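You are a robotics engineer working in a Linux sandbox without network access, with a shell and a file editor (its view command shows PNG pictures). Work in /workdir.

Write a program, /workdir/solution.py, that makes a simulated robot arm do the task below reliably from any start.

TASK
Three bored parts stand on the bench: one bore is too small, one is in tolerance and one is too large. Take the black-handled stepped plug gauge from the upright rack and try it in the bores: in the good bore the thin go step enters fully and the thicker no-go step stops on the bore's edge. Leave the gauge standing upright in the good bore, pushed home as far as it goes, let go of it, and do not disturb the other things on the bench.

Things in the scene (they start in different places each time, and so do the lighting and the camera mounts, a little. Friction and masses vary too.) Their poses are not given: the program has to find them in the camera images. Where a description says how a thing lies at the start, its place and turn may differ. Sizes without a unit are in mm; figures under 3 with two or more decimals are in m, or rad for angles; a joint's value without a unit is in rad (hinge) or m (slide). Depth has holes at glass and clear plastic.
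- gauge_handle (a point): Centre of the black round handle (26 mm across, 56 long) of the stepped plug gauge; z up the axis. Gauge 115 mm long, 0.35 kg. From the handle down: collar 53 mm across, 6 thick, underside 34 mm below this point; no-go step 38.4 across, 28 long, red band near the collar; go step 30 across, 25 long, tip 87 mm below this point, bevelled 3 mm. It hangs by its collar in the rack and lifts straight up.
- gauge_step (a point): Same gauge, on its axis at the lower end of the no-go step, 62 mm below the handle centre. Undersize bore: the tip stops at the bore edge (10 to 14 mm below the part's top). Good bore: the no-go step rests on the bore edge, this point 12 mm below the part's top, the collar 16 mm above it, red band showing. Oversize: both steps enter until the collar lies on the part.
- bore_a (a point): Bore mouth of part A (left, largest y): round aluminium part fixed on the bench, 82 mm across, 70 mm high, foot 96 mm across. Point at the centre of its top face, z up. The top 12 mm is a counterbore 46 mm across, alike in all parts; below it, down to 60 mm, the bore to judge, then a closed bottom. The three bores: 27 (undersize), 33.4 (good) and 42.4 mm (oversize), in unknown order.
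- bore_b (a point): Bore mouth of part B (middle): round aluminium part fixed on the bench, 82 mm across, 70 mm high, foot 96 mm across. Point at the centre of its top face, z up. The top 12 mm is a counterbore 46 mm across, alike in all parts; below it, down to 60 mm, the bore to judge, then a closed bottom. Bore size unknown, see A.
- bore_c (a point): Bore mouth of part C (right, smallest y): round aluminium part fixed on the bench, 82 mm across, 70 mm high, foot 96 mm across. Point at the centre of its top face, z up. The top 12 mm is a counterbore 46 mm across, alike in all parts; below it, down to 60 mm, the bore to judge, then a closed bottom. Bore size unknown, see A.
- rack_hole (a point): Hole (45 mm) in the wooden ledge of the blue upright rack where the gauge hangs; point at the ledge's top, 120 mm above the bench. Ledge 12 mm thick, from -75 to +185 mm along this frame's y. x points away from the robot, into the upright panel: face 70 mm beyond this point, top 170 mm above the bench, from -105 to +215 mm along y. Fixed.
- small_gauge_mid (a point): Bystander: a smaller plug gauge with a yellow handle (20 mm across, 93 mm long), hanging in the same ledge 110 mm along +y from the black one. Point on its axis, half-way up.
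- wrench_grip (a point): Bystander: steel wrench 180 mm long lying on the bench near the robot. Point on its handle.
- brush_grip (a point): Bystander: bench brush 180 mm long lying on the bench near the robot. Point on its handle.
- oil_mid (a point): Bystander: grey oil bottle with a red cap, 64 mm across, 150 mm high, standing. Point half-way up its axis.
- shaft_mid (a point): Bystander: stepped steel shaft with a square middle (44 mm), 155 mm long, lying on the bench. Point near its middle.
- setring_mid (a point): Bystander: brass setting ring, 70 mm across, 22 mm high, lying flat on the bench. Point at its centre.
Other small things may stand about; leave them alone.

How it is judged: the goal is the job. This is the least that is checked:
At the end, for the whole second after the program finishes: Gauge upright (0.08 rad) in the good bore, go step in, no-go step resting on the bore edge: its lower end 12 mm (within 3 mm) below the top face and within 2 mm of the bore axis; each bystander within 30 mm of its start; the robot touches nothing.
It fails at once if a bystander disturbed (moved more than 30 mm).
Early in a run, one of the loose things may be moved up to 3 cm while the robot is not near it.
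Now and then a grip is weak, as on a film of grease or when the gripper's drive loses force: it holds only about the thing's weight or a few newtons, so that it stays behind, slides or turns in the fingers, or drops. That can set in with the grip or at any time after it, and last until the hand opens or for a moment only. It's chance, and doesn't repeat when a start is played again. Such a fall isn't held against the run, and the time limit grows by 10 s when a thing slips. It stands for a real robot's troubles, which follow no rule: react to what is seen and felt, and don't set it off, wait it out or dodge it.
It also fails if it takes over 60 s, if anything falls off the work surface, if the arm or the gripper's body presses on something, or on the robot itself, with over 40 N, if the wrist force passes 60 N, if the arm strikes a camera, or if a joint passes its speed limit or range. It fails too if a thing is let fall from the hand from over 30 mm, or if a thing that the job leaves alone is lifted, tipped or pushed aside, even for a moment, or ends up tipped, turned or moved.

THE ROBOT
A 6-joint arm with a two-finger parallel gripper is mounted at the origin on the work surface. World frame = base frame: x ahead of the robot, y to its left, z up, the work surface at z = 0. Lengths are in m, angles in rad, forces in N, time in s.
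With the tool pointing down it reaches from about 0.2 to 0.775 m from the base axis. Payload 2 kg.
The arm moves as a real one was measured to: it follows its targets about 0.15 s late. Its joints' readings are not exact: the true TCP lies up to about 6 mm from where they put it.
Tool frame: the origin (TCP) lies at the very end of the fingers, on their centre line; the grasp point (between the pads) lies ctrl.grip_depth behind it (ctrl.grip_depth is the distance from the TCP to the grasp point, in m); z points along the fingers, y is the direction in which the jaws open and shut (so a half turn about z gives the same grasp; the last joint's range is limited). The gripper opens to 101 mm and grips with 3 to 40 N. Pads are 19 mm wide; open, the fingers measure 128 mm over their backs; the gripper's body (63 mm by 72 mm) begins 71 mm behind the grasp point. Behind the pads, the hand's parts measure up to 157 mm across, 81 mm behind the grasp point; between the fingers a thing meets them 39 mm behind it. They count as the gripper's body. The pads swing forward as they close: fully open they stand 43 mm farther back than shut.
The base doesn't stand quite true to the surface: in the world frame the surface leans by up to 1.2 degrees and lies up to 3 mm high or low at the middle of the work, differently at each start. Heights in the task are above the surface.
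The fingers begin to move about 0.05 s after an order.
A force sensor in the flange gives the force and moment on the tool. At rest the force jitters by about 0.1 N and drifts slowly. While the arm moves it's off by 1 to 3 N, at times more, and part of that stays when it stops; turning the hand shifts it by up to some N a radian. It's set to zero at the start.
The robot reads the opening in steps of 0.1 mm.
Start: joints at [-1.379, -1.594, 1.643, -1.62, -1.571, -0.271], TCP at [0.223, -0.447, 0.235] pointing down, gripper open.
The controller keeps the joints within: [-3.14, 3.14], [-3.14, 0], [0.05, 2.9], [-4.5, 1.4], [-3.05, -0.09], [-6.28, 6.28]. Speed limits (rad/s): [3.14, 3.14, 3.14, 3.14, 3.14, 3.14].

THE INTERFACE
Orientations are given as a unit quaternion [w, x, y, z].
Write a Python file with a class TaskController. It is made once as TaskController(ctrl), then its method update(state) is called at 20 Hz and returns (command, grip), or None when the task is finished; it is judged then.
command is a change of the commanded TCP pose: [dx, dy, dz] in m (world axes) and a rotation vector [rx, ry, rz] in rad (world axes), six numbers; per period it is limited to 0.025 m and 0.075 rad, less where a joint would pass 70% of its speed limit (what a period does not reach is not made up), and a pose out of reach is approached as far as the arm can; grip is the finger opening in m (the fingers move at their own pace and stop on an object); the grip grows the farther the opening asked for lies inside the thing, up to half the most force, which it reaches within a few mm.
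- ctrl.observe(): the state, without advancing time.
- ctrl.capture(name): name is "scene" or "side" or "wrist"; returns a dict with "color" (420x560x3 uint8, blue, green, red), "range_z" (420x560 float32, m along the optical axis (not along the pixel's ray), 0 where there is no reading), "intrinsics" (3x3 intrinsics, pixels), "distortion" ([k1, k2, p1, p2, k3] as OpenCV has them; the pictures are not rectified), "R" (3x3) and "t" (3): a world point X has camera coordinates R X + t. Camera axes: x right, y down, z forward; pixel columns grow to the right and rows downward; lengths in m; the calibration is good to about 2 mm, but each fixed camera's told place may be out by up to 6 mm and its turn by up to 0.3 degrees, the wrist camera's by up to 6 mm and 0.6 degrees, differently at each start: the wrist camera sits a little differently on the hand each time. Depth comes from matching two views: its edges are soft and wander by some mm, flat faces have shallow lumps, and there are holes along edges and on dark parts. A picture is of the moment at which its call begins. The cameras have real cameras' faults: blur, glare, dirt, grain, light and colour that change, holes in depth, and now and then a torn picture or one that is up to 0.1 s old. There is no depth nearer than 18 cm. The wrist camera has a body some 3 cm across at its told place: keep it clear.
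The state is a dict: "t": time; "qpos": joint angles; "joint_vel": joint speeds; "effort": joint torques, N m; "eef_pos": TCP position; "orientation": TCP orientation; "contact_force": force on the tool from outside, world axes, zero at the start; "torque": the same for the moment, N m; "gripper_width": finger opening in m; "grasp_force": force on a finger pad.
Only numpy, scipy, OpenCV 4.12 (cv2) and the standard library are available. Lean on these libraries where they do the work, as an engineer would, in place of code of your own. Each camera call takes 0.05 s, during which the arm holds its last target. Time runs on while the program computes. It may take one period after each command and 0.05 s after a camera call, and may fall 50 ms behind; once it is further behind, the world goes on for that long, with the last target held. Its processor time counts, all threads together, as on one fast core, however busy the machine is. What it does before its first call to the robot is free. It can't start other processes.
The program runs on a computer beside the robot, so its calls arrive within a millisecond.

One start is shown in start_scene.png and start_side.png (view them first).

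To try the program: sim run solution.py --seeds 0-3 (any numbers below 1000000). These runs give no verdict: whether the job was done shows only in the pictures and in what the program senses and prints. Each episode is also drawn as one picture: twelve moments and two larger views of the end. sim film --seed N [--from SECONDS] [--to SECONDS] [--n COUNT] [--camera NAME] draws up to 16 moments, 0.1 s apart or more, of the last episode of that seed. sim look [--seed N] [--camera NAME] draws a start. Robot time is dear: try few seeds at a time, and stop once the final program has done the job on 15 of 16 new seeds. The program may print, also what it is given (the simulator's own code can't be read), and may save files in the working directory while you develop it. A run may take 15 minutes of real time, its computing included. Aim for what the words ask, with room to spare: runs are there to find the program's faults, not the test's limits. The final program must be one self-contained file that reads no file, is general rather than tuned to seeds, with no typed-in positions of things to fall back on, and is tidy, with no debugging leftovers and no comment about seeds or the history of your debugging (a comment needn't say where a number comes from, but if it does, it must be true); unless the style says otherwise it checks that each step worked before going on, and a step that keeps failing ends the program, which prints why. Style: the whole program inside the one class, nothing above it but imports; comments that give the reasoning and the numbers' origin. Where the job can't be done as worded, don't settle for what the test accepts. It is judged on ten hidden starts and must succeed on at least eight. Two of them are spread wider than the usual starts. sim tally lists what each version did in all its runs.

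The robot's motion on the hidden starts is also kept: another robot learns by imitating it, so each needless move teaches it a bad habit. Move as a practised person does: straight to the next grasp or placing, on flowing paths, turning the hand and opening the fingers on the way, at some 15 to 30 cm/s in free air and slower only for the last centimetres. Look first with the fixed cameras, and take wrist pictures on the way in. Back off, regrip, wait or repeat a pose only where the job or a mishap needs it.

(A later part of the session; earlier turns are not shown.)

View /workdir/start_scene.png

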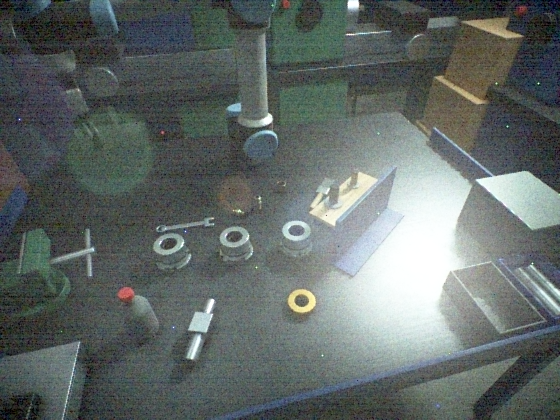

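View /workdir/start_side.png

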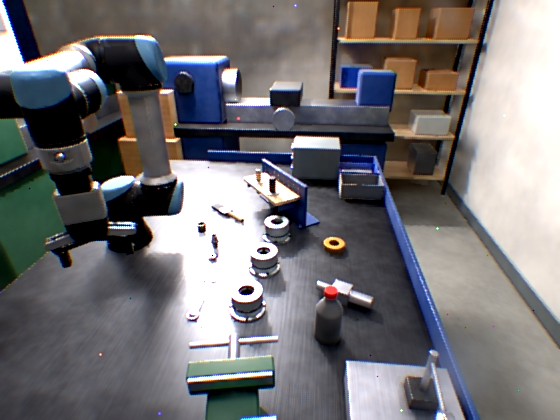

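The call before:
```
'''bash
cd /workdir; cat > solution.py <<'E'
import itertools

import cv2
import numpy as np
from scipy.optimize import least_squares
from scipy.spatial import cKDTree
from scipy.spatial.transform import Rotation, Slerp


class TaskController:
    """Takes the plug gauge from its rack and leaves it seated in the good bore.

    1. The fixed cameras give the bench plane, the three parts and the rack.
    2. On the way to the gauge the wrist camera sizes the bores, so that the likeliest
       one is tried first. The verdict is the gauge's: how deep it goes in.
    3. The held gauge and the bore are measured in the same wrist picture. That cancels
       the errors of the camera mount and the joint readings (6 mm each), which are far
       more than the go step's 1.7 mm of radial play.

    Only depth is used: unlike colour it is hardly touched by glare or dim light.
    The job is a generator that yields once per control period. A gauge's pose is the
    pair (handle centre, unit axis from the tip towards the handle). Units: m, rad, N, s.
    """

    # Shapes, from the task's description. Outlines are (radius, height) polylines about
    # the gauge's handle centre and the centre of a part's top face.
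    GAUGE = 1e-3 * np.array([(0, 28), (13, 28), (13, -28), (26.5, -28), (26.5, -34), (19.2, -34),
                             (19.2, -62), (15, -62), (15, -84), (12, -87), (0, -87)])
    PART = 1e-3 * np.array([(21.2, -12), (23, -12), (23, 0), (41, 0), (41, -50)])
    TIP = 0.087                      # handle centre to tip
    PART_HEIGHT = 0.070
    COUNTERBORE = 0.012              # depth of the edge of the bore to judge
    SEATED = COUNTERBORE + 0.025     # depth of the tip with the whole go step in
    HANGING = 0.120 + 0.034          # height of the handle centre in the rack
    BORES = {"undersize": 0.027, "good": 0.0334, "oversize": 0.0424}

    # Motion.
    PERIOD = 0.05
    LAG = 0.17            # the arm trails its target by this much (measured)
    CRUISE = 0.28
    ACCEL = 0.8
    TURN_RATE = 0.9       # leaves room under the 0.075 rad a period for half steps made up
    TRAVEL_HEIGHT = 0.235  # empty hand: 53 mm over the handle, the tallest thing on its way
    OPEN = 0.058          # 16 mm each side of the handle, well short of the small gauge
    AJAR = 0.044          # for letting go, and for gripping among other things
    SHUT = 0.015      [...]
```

```text
0.37055110999999996 [-3.9  1.8  0. ] [530.  210.  154.7] 46.0 [np.float32(0.122), np.float32(0.122), np.float32(0.122)]
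   True [-4.1  1.8  0. ]
   True [-4.3  1.6  0. ]
0.3694342720000001 [-3.9  3.2  0. ] [462.  266.  164.6] 22.0 [np.float32(0.122), np.float32(0.122), np.float32(0.122)]
   True [-4.1  2.7  0. ]
   True [-4.3  2.7  0. ]
0.352148951 [-0.6  1.2  0. ] [502.  182.  145.5] 44.0 [np.float32(0.123), np.float32(0.123), np.float32(0.123)]
   True [-0.6  1.2  0. ]
   True [-0.8  0.9  0. ]
0.338467812 [-2.7 -3.   0. ] [530.  186.  151.7] 40.0 [np.float32(0.121), np.float32(0.121), np.float32(0.121)]
   True [-2.5 -3.4  0. ]
   True [-2.9 -3.4  0. ]
0 0 fly 0.0 
0 1 fly 0.0 
0 2 fly 0.0 
0 3 fly 0.08  |                                | [ 412.2 -117.3   71.1] a46 d34.5 | [ 471.2 -315.5   68.3] a31 d32.5
0 4 fly 0.08  |                                | [ 412.3 -117.4   71.1] a42 d36.4 | [ 471.3 -315.7   68.4] a24 d33.5
0 5 fly 0.08  |                                | [ 412.7 -117.3   71.2] a38 d37.0 | [ 472.2 -315.6   68.5] a14 d33.5
0 6 fly 0.08  |                                | [ 413.4 -117.3   71.1] a32 d38.2 | [ 472.2 -315.5   68.7] a 3 d33.8
0 7 fly 0.09  | [557.7  -6.1  73.8] a38 d27.6 | [ 413.6 -116.7   71.3] a27 d39.3 | [ 473.  -315.2   68.7] a10 d33.6
0 8 fly 0.09  | [558.3  -6.   74. ] a29 d26.8 | [ 414.2 -116.6   71.4] a25 d39.5 | [ 473.2 -314.8   68.9] a23 d32.7
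0 9 fly 0.09  | [558.   -6.   74.1] a19 d27.6 | [ 414.3 -116.    71.5] a26 d39.2 | [ 473.7 -314.7   69.2] a33 d31.1
0 10 fly 0.09  | [558.6  -5.2  74.3] a11 d27.0 | [ 414.7 -115.9   71.7] a32 d38.6 | [ 474.2 -314.1   69.5] a42 d29.7
0 11 fly 0.09  | [558.8  -4.8  74.5] a13 d27.2 | [ 415.2 -116.2   71.8] a38 d38.4 |                               
0 12 fly 0.07  | [559.5  -5.   74.7] a23 d26.6 |                                |                               
0 13 fly 0.07  | [558.9  -4.5  74.9] a32 d26.8 |                                |                               
0 14 fly 0.06  | [559.   -4.1  75.1] a38 d26.5 |                                |                               
0 15 fly 0.05  |                                |                                |                               
0 16 fly 0.05  |                                |                                |                               
0 17 fly 0.07 (array([614.2, 261.2, 163.1]), array([-0.8, -0.8, -0. ]))
0 18 above 0.08 (array([613.9, 261.5, 163. ]), array([ 0. , -0.8, -0. ]))
0 19 down 0.08 (array([614. , 261.4, 162.9]), array([ 0. , -0.7, -0. ]))
0 20 down 0.08 (array([613.9, 261.3, 163. ]), array([ 0. , -0.8, -0. ]))
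0 21 down 0.08 (array([613.9, 261.5, 162.9]), array([ 0.2, -0.2, -0. ]))
0 22 down 0.08 (array([614.1, 261.6, 162.8]), array([0.2, 0.6, 0. ]))
0 23 down 0.07 (array([613.9, 261.8, 162.9]), array([0.2, 1.1, 0. ]))
0 24 at 0.07 (array([610. , 266. , 162.4]), array([0.8, 1.4, 0. ]))
0 25 shut 0.06 (False, array([  0.,   0., -15.]), array([0., 0.]), array([ 0.,  0., 72.]))
0 26 lift 0.06 (False, array([  0.,   0., -15.]), array([0., 0.]), array([ 0.,  0., 72.]))
0 27 lift 0.06 (False, array([  0.,   0., -15.]), array([0., 0.]), array([ 0.,  0., 72.]))
0 28 lift 0.05 (False, array([  0.,   0., -15.]), array([0., 0.]), array([ 0.,  0., 72.]))
0 29 lifted 0.06 (False, array([  0.,   0., -15.]), array([0., 0.]), array([ 0.,  0., 72.]))
0 30 carry 0.05 (False, array([  0.,   0., -15.]), array([0., 0.]), array([ 0.,  0., 72.]))
0 31 carry 0.05 (False, array([  0.,   0., -15.]), array([0., 0.]), array([ 0.,  0., 72.]))
0 32 carry 0.05 (True, array([  0. ,  -1. , -17.3]), array([-1.2, -0.1]), array([ 1.8, -0.9, 69.6]))
0 33 carry 0.05 (False, array([  0.,   0., -15.]), array([0., 0.]), array([ 0.,  0., 72.]))
0 34 carry 0.05 (True, array([  0.3,  -1.2, -17.5]), array([-0.4, -0.1]), array([ 0.9, -1.1, 69.5]))
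0 35 carry 0.05 (True, array([  0.3,  -1.3, -17.5]), array([-0.2, -0.3]), array([ 0.7, -0.9, 69.5]))
0 36 carry 0.05 (True, array([  0.2,  -1.7, -17.4]), array([-0.7, -0.4]), array([ 1.2, -1.1, 69.5]))
0 37 carry 0.05 (True, array([  0.3,  -1.4, -17.5]), array([-0.3, -0.1]), array([ 0.8, -1.2, 69.5]))
0 38 carry 0.05 (True, array([  0.4,  -1.2, -17.5]), array([-0.3, -0.5]), array([ 0.8, -0.6, 69.5]))
0 39 carry 0.05 (True, array([  0.2,  -1.2, -17.5]), array([-0.6, -0.3]), array([ 1.1, -0.7, 69.5]))
1 0 fly 0.0 
1 1 fly 0.0 
1 2 fly 0.0 
1 3 fly 0.07  |                                | [ 481.  -165.8   63.2] a44 d29.3 | [ 479.3 -357.    61.1] a28 d26.4
1 4 fly 0.07  |                                | [ 481.5 -165.7   63.4] a40 d30.5 | [ 479.8 -356.8   61.2] a21 d26.7
1 5 fly 0.07  |                                | [ 482.2 -164.9   63.5] a36 d30.6 | [ 480.7 -355.8   61.3] a11 d27.8
1 6 fly 0.07  |                                | [ 482.7 -164.4   63.7] a30 d33.2 | [ 480.9 -355.3   61.5] a 2 d27.9
1 7 fly 0.08  | [576.5 -29.6  65.5] a40 d36.7 | [ 483.6 -163.1   63.9] a25 d33.4 | [ 481.7 -354.8   61.5] a12 d27.7
1 8 fly 0.08  | [576.8 -28.9  65.9] a33 d38.8 | [ 483.7 -161.8   64. ] a22 d34.3 | [ 482.1 -352.8   61.6] a23 d27.5
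1 9 fly 0.08  | [577.5 -27.6  66.1] a25 d39.5 | [ 483.9 -161.    64.1] a22 d33.1 | [ 482.7 -352.1   61.5] a32 d26.0
1 10 fly 0.09  | [577.8 -24.4  66.3] a19 d40.8 | [ 483.8 -160.7   64.2] a26 d32.3 | [ 481.5 -353.9   61.7] a39 d25.3
1 11 fly 0.09  | [577.1 -25.7  66.5] a15 d41.1 |                                |                               
1 12 fly 0.08  | [577.7 -24.1  66.6] a20 d40.5 |                                |                               
1 13 fly 0.07  | [577.1 -23.2  66.6] a27 d39.6 |                                |                               
1 14 fly 0.08  | [576.9 -22.4  66.3] a34 d37.3 |                                |                               
1 15 fly 0.08  | [576.6 -24.4  66.6] a38 d36.6 |                                |                               
1 16 fly 0.07  |                                | [ 483.2 -154.3   63.8] a54 d24.7 |                               
1 17 fly 0.08 (array([631.4, 229.5, 154.8]), array([-0.4, -0.3, -0. ]))
1 18 above 0.08 (array([631.3, 229.6, 154.6]), array([-0. , -0.7, -0. ]))
1 19 down 0.08 (array([631.2, 229.6, 154.7]), array([-0.1, -0.1, -0. ]))
1 20 down 0.08 (array([631.2, 229.4, 154.6]), array([-0.1, -0.3, -0. ]))
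1 21 down 0.08 (array([631.4, 229.2, 154.6]), array([-0.1, -0.3, -0. ]))
1 22 down 0.08 (array([631.3, 229.4, 154.7]), array([0.5, 0.8, 0. ]))
1 23 down 0.08 (array([631.2, 229.7, 154.7]), array([-0. , -0.4, -0. ]))
1 24 at 0.08 (array([631.4, 229.6, 154.8]), array([-0.1, -0.2, -0. ]))
1 25 shut 0.06 (False, array([  0.,   0., -15.]), array([0., 0.]), array([ 0.,  0., 72.]))
1 26 lift 0.06 (True, array([ 16.4,   5.5, -10.3]), array([0.2, 1.1]), array([16.1,  3.8, 76.7]))
1 27 lift 0.06 (False, array([  0.,   0., -15.]), array([0., 0.]), array([ 0.,  0., 72.]))
1 28 lift 0.06 (False, array([  0.,   0., -15.]), array([0., 0.]), array([ 0.,  0., 72.]))
1 29 lifted 0.05 (True, array([  4.6,   2. , -10.5]), array([0.3, 0.7]), array([ 4.2,  1. , 76.5]))
1 30 carry 0.05 (True, array([  4.7,   2.3, -10.6]), array([0.6, 0.5]), array([ 3.9,  1.5, 76.4]))
1 31 carry 0.05 (True, array([  4.5,   2.2, -10.4]), array([-0.3,  0.6]), array([ 4.9,  1.3, 76.6]))
1 32 carry 0.05 (True, array([  4.5,   2.2, -10.5]), array([0.2, 0.3]), array([ 4.3,  1.7, 76.5]))
1 33 carry 0.05 (False, array([  0.,   0., -15.]), array([0., 0.]), array([ 0.,  0., 72.]))
1 34 carry 0.05 (True, array([  4.5,   2.4, -10.5]), array([-0.2,  0.6]), array([ 4.9,  1.4, 76.5]))
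1 35 carry 0.05 (True, array([  4.5,   2.4, -10.6]), array([0.4, 0.6]), array([ 4. ,  1.4, 76.4]))
1 36 carry 0.06 (True, array([  4.6,   2.4, -10.5]), array([-0.3,  0.5]), array([ 4.9,  1.7, 76.5]))
1 37 carry 0.05 (True, array([  4.4,   2.6, -10.5]), array([-0.4,  0.6]), array([ 5.1,  1.7, 76.5]))
1 38 carry 0.05 (True, array([  4.5,   2.3, -10.6]), array([-0. ,  0.1]), array([ 4.6,  2.1, 76.4]))
1 39 carry 0.06 (True, array([  4.5,   2.2, -10.5]), array([-0.4,  0.3]), array([ 5. ,  1.7, 76.5]))
2 0 fly 0.0 
2 1 fly 0.0 
2 2 fly 0.0 
2 3 fly 0.06  |                                |                                |                               
2 4 fly 0.06  |                                |                                |                               
2 5 fly 0.07  |                                |                                | [ 642.3 -313.    69.1] a35 d34.7
2 6 fly 0.08  |                                | [ 611.  -153.5   68.8] a39 d28.1 | [ 642.6 -312.6   69.1] a26 d33.7
2 7 fly 0.07  |                                | [ 614.  -152.    68.7] a35 d26.3 | [ 645.6 -311.    68.9] a18 d33.4
2 8 fly 0.08  |                                | [ 612.  -153.2   68.5] a27 d26.8 | [ 643.1 -311.9   68.7] a 4 d33.9
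2 9 fly 0.09  |                                | [ 612.2 -153.3   68.2] a22 d27.1 | [ 643.  -311.9   68.6] a 8 d34.0
2 10 fly 0.09  | [653.4  26.4  67.3] a35 d37.9 | [ 612.2 -153.1   68.4] a19 d28.1 | [ 643.7 -311.8   68.6] a19 d33.4
2 11 fly 0.08  | [653.4  26.3  67.2] a28 d39.6 | [ 612.1 -153.3   68.4] a19 d27.1 | [ 643.9 -311.5   68.6] a28 d32.6
2 12 fly 0.08  | [653.5  26.3  67.2] a20 d40.3 | [ 612.5 -153.    68.4] a23 d26.7 | [ 644.5 -311.7   68.6] a37 d30.8
2 13 fly 0.08  | [653.9  26.9  67.1] a13 d41.8 | [ 612.7 -152.7   68.4] a30 d27.8 | [ 644.4 -311.6   68.6] a43 d29.3
2 14 fly 0.08  | [654.   26.9  67.3] a13 d42.1 |                                | [ 644.9 -311.5   68.6] a49 d27.6
2 15 fly 0.07  | [654.   27.2  67.3] a20 d40.7 |                                | [ 644.8 -310.9   68.7] a53 d25.1
2 16 fly 0.07  | [654.2  27.7  67.4] a28 d39.8 |                                | [ 645.  -310.6   69.1] a57 d23.1
2 17 fly 0.08 (array([606.8, 244.6, 151.1]), array([-0.5,  0. ,  0. ]))
2 18 fly 0.08 (array([606.5, 244.8, 151.3]), array([-0.2, -0.4,  0. ]))
2 19 fly 0.08 (array([605.9, 244.9, 151.2]), array([-0.5, -0.4,  0. ]))
2 20 above 0.08 (array([606.5, 244.9, 151.3]), array([ 0.2, -0.1, -0. ]))
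2 21 down 0.08 (array([606.5, 244.9, 151.2]), array([-0.1, -0. ,  0. ]))
2 22 down 0.08 (array([606.4, 245.1, 151.3]), array([ 0.2, -0. , -0. ]))
2 23 down 0.08 (array([606.4, 245.3, 151.3]), array([ 0.4,  0.2, -0. ]))
2 24 down 0.08 (array([606.6, 245. , 151.3]), array([0.4, 0.5, 0. ]))
2 25 down 0.08 (array([606.5, 245.1, 151.5]), array([0.2, 1.1, 0. ]))
2 26 at 0.08 (array([606.8, 245.1, 151.4]), array([0.6, 1.6, 0. ]))
2 27 shut 0.06 (False, array([  0.,   0., -15.]), array([0., 0.]), array([ 0.,  0., 72.]))
2 28 lift 0.07 (False, array([  0.,   0., -15.]), array([0., 0.]), array([ 0.,  0., 72.]))
2 29 lift 0.06 (False, array([  0.,   0., -15.]), array([0., 0.]), array([ 0.,  0., 72.]))
2 30 lift 0.06 (False, array([  0.,   0., -15.]), array([0., 0.]), array([ 0.,  0., 72.]))
2 31 lifted 0.05 (True, array([ 1.8,  1.1, -7.8]), array([1. , 0.5]), array([ 0.3,  0.3, 79.1]))
2 32 carry 0.05 (True, array([ 1.7,  1.1, -7.8]), array([1.1, 0.5]), array([-0. ,  0.3, 79.2]))
2 33 carry 0.05 (True, array([ 1.7,  1.2, -7.8]), array([0.6, 0.8]), array([ 0.7, -0. , 79.2]))
2 34 carry 0.05 (True, array([ 1.9,  1. , -7.8]), array([1. , 0.5]), array([ 0.4,  0.3, 79.2]))
2 35 carry 0.05 (True, array([ 1.8,  0.7, -7.9]), array([1.2, 0.6]), array([ 0.1, -0.2, 79.1]))
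2 36 carry 0.05 (True, array([ 1.8,  0.9, -7.7]), array([0.7, 0.1]), array([ 0.6,  0.7, 79.2]))
2 37 carry 0.05 (True, array([ 1.8,  0.8, -8. ]), array([1.2, 0.4]), array([-0.1,  0.2, 79. ]))
2 38 carry 0.05 (True, array([ 1.7,  1.2, -7.8]), array([0.6, 0.6]), array([ 0.8,  0.3, 79.2]))
2 39 carry 0.05 (True, array([ 1.8,  0.9, -8. ]), array([1.3, 0.3]), array([-0.1,  0.4, 79. ]))
3 0 fly 0.0 
3 1 fly 0.0 
3 2 fly 0.0 
3 3 fly 0.06  |                                |                                |                               
3 4 fly 0.07  |                                |                                | [ 552.3 -342.6   76.1] a33 d39.0
3 5 fly 0.07  |                                |                                | [ 552.4 -342.9   76. ] a25 d39.9
3 6 fly 0.07  |                                |                                | [ 553.  -342.8   75.8] a16 d41.3
3 7 fly 0.09  |                                | [ 624.5 -104.2   76.1] a40 d30.6 | [ 553.2 -342.5   75.5] a 6 d42.5
3 8 fly 0.09  |                                | [ 626.7 -102.7   76. ] a35 d32.3 | [ 553.9 -341.7   75.4] a 7 d42.2
3 9 fly 0.08  | [496.3 155.6  78.9] a54 d19.7 | [ 624.9 -104.1   75.7] a27 d32.9 | [ 553.7 -342.3   75.2] a19 d40.8
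3 10 fly 0.09  | [496.6 156.   78.8] a51 d20.7 | [ 624.9 -103.5   75.5] a21 d32.8 | [ 553.7 -342.1   74.9] a28 d39.3
3 11 fly 0.08  | [496.3 155.9  78.6] a48 d23.0 | [ 625.6 -103.4   75.4] a16 d33.4 | [ 554.4 -342.    74.8] a36 d38.4
3 12 fly 0.09  | [496.4 155.4  78.6] a45 d24.1 | [ 625.4 -103.7   75.2] a16 d33.7 | [ 554.4 -342.9   74.6] a42 d36.9
3 13 fly 0.08  | [497.4 156.8  78.4] a39 d25.1 | [ 626.  -103.5   75. ] a22 d32.9 |                               
3 14 fly 0.08  | [497.3 156.2  78.3] a35 d27.3 | [ 626.  -103.4   74.9] a30 d32.4 |                               
3 15 fly 0.08  | [497.2 156.7  78.2] a32 d28.3 | [ 626.3 -103.1   74.6] a37 d31.1 |                               
3 16 fly 0.08  | [497.2 157.5  78.1] a31 d28.1 |                                |                               
3 17 fly 0.07 (array([578. , 299.5, 161.8]), array([-0.1,  0.8,  0. ]))
3 18 fly 0.08 (array([578. , 298.8, 161.7]), array([-0.1, -0. ,  0. ]))
3 19 fly 0.08 (array([578.1, 299.9, 161.6]), array([-0.3,  0.3,  0. ]))
3 20 above 0.08 (array([578. , 300.2, 161.5]), array([ 0.1, -0.5, -0. ]))
3 21 down 0.08 (array([577.9, 299.9, 161.5]), array([-0.1, -0.3, -0. ]))
3 22 down 0.08 (array([578.1, 299.8, 161.4]), array([-0.2, -0.1,  0. ]))
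3 23 down 0.08 (array([578. , 300.1, 161.4]), array([ 0. , -0.1, -0. ]))
3 24 down 0.08 (array([578. , 299.9, 161.4]), array([0.4, 0.4, 0. ]))
3 25 down 0.08 (array([578.2, 299.8, 161.3]), array([0.9, 0.4, 0. ]))
3 26 at 0.09 (array([578. , 302. , 162.8]), array([1.5, 1.1, 0. ]))
3 27 shut 0.07 (False, array([  0.,   0., -15.]), array([0., 0.]), array([ 0.,  0., 72.]))
3 28 lift 0.07 (False, array([  0.,   0., -15.]), array([0., 0.]), array([ 0.,  0., 72.]))
3 29 lift 0.06 (False, array([  0.,   0., -15.]), array([0., 0.]), array([ 0.,  0., 72.]))
3 30 lift 0.06 (False, array([  0.,   0., -15.]), array([0., 0.]), array([ 0.,  0., 72.]))
3 31 lifted 0.06 (False, array([  0.,   0., -15.]), array([0., 0.]), array([ 0.,  0., 72.]))
3 32 carry 0.05 (False, array([  0.,   0., -15.]), array([0., 0.]), array([ 0.,  0., 72.]))
3 33 carry 0.06 (False, array([  0.,   0., -15.]), array([0., 0.]), array([ 0.,  0., 72.]))
3 34 carry 0.06 (False, array([  0.,   0., -15.]), array([0., 0.]), array([ 0.,  0., 72.]))
3 35 carry 0.06 (False, array([  0.,   0., -15.]), array([0., 0.]), array([ 0.,  0., 72.]))
3 36 carry 0.05 (True, array([ -0.8,   2.3, -19.6]), array([0.7, 0.5]), array([-1.8,  1.5, 67.4]))
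3 37 carry 0.06 (True, array([ -0.6,   2.6, -19.5]), array([0.6, 0.5]), array([-1.5,  1.9, 67.5]))
3 38 carry 0.05 (True, array([ -0.5,   2.4, -19.5]), array([0.7, 0.1]), array([-1.6,  2.2, 67.5]))
3 39 carry 0.05 (True, array([ -0.9,   2.2, -19.6]), array([0.4, 0.2]), array([-1.5,  2. , 67.4]))
```

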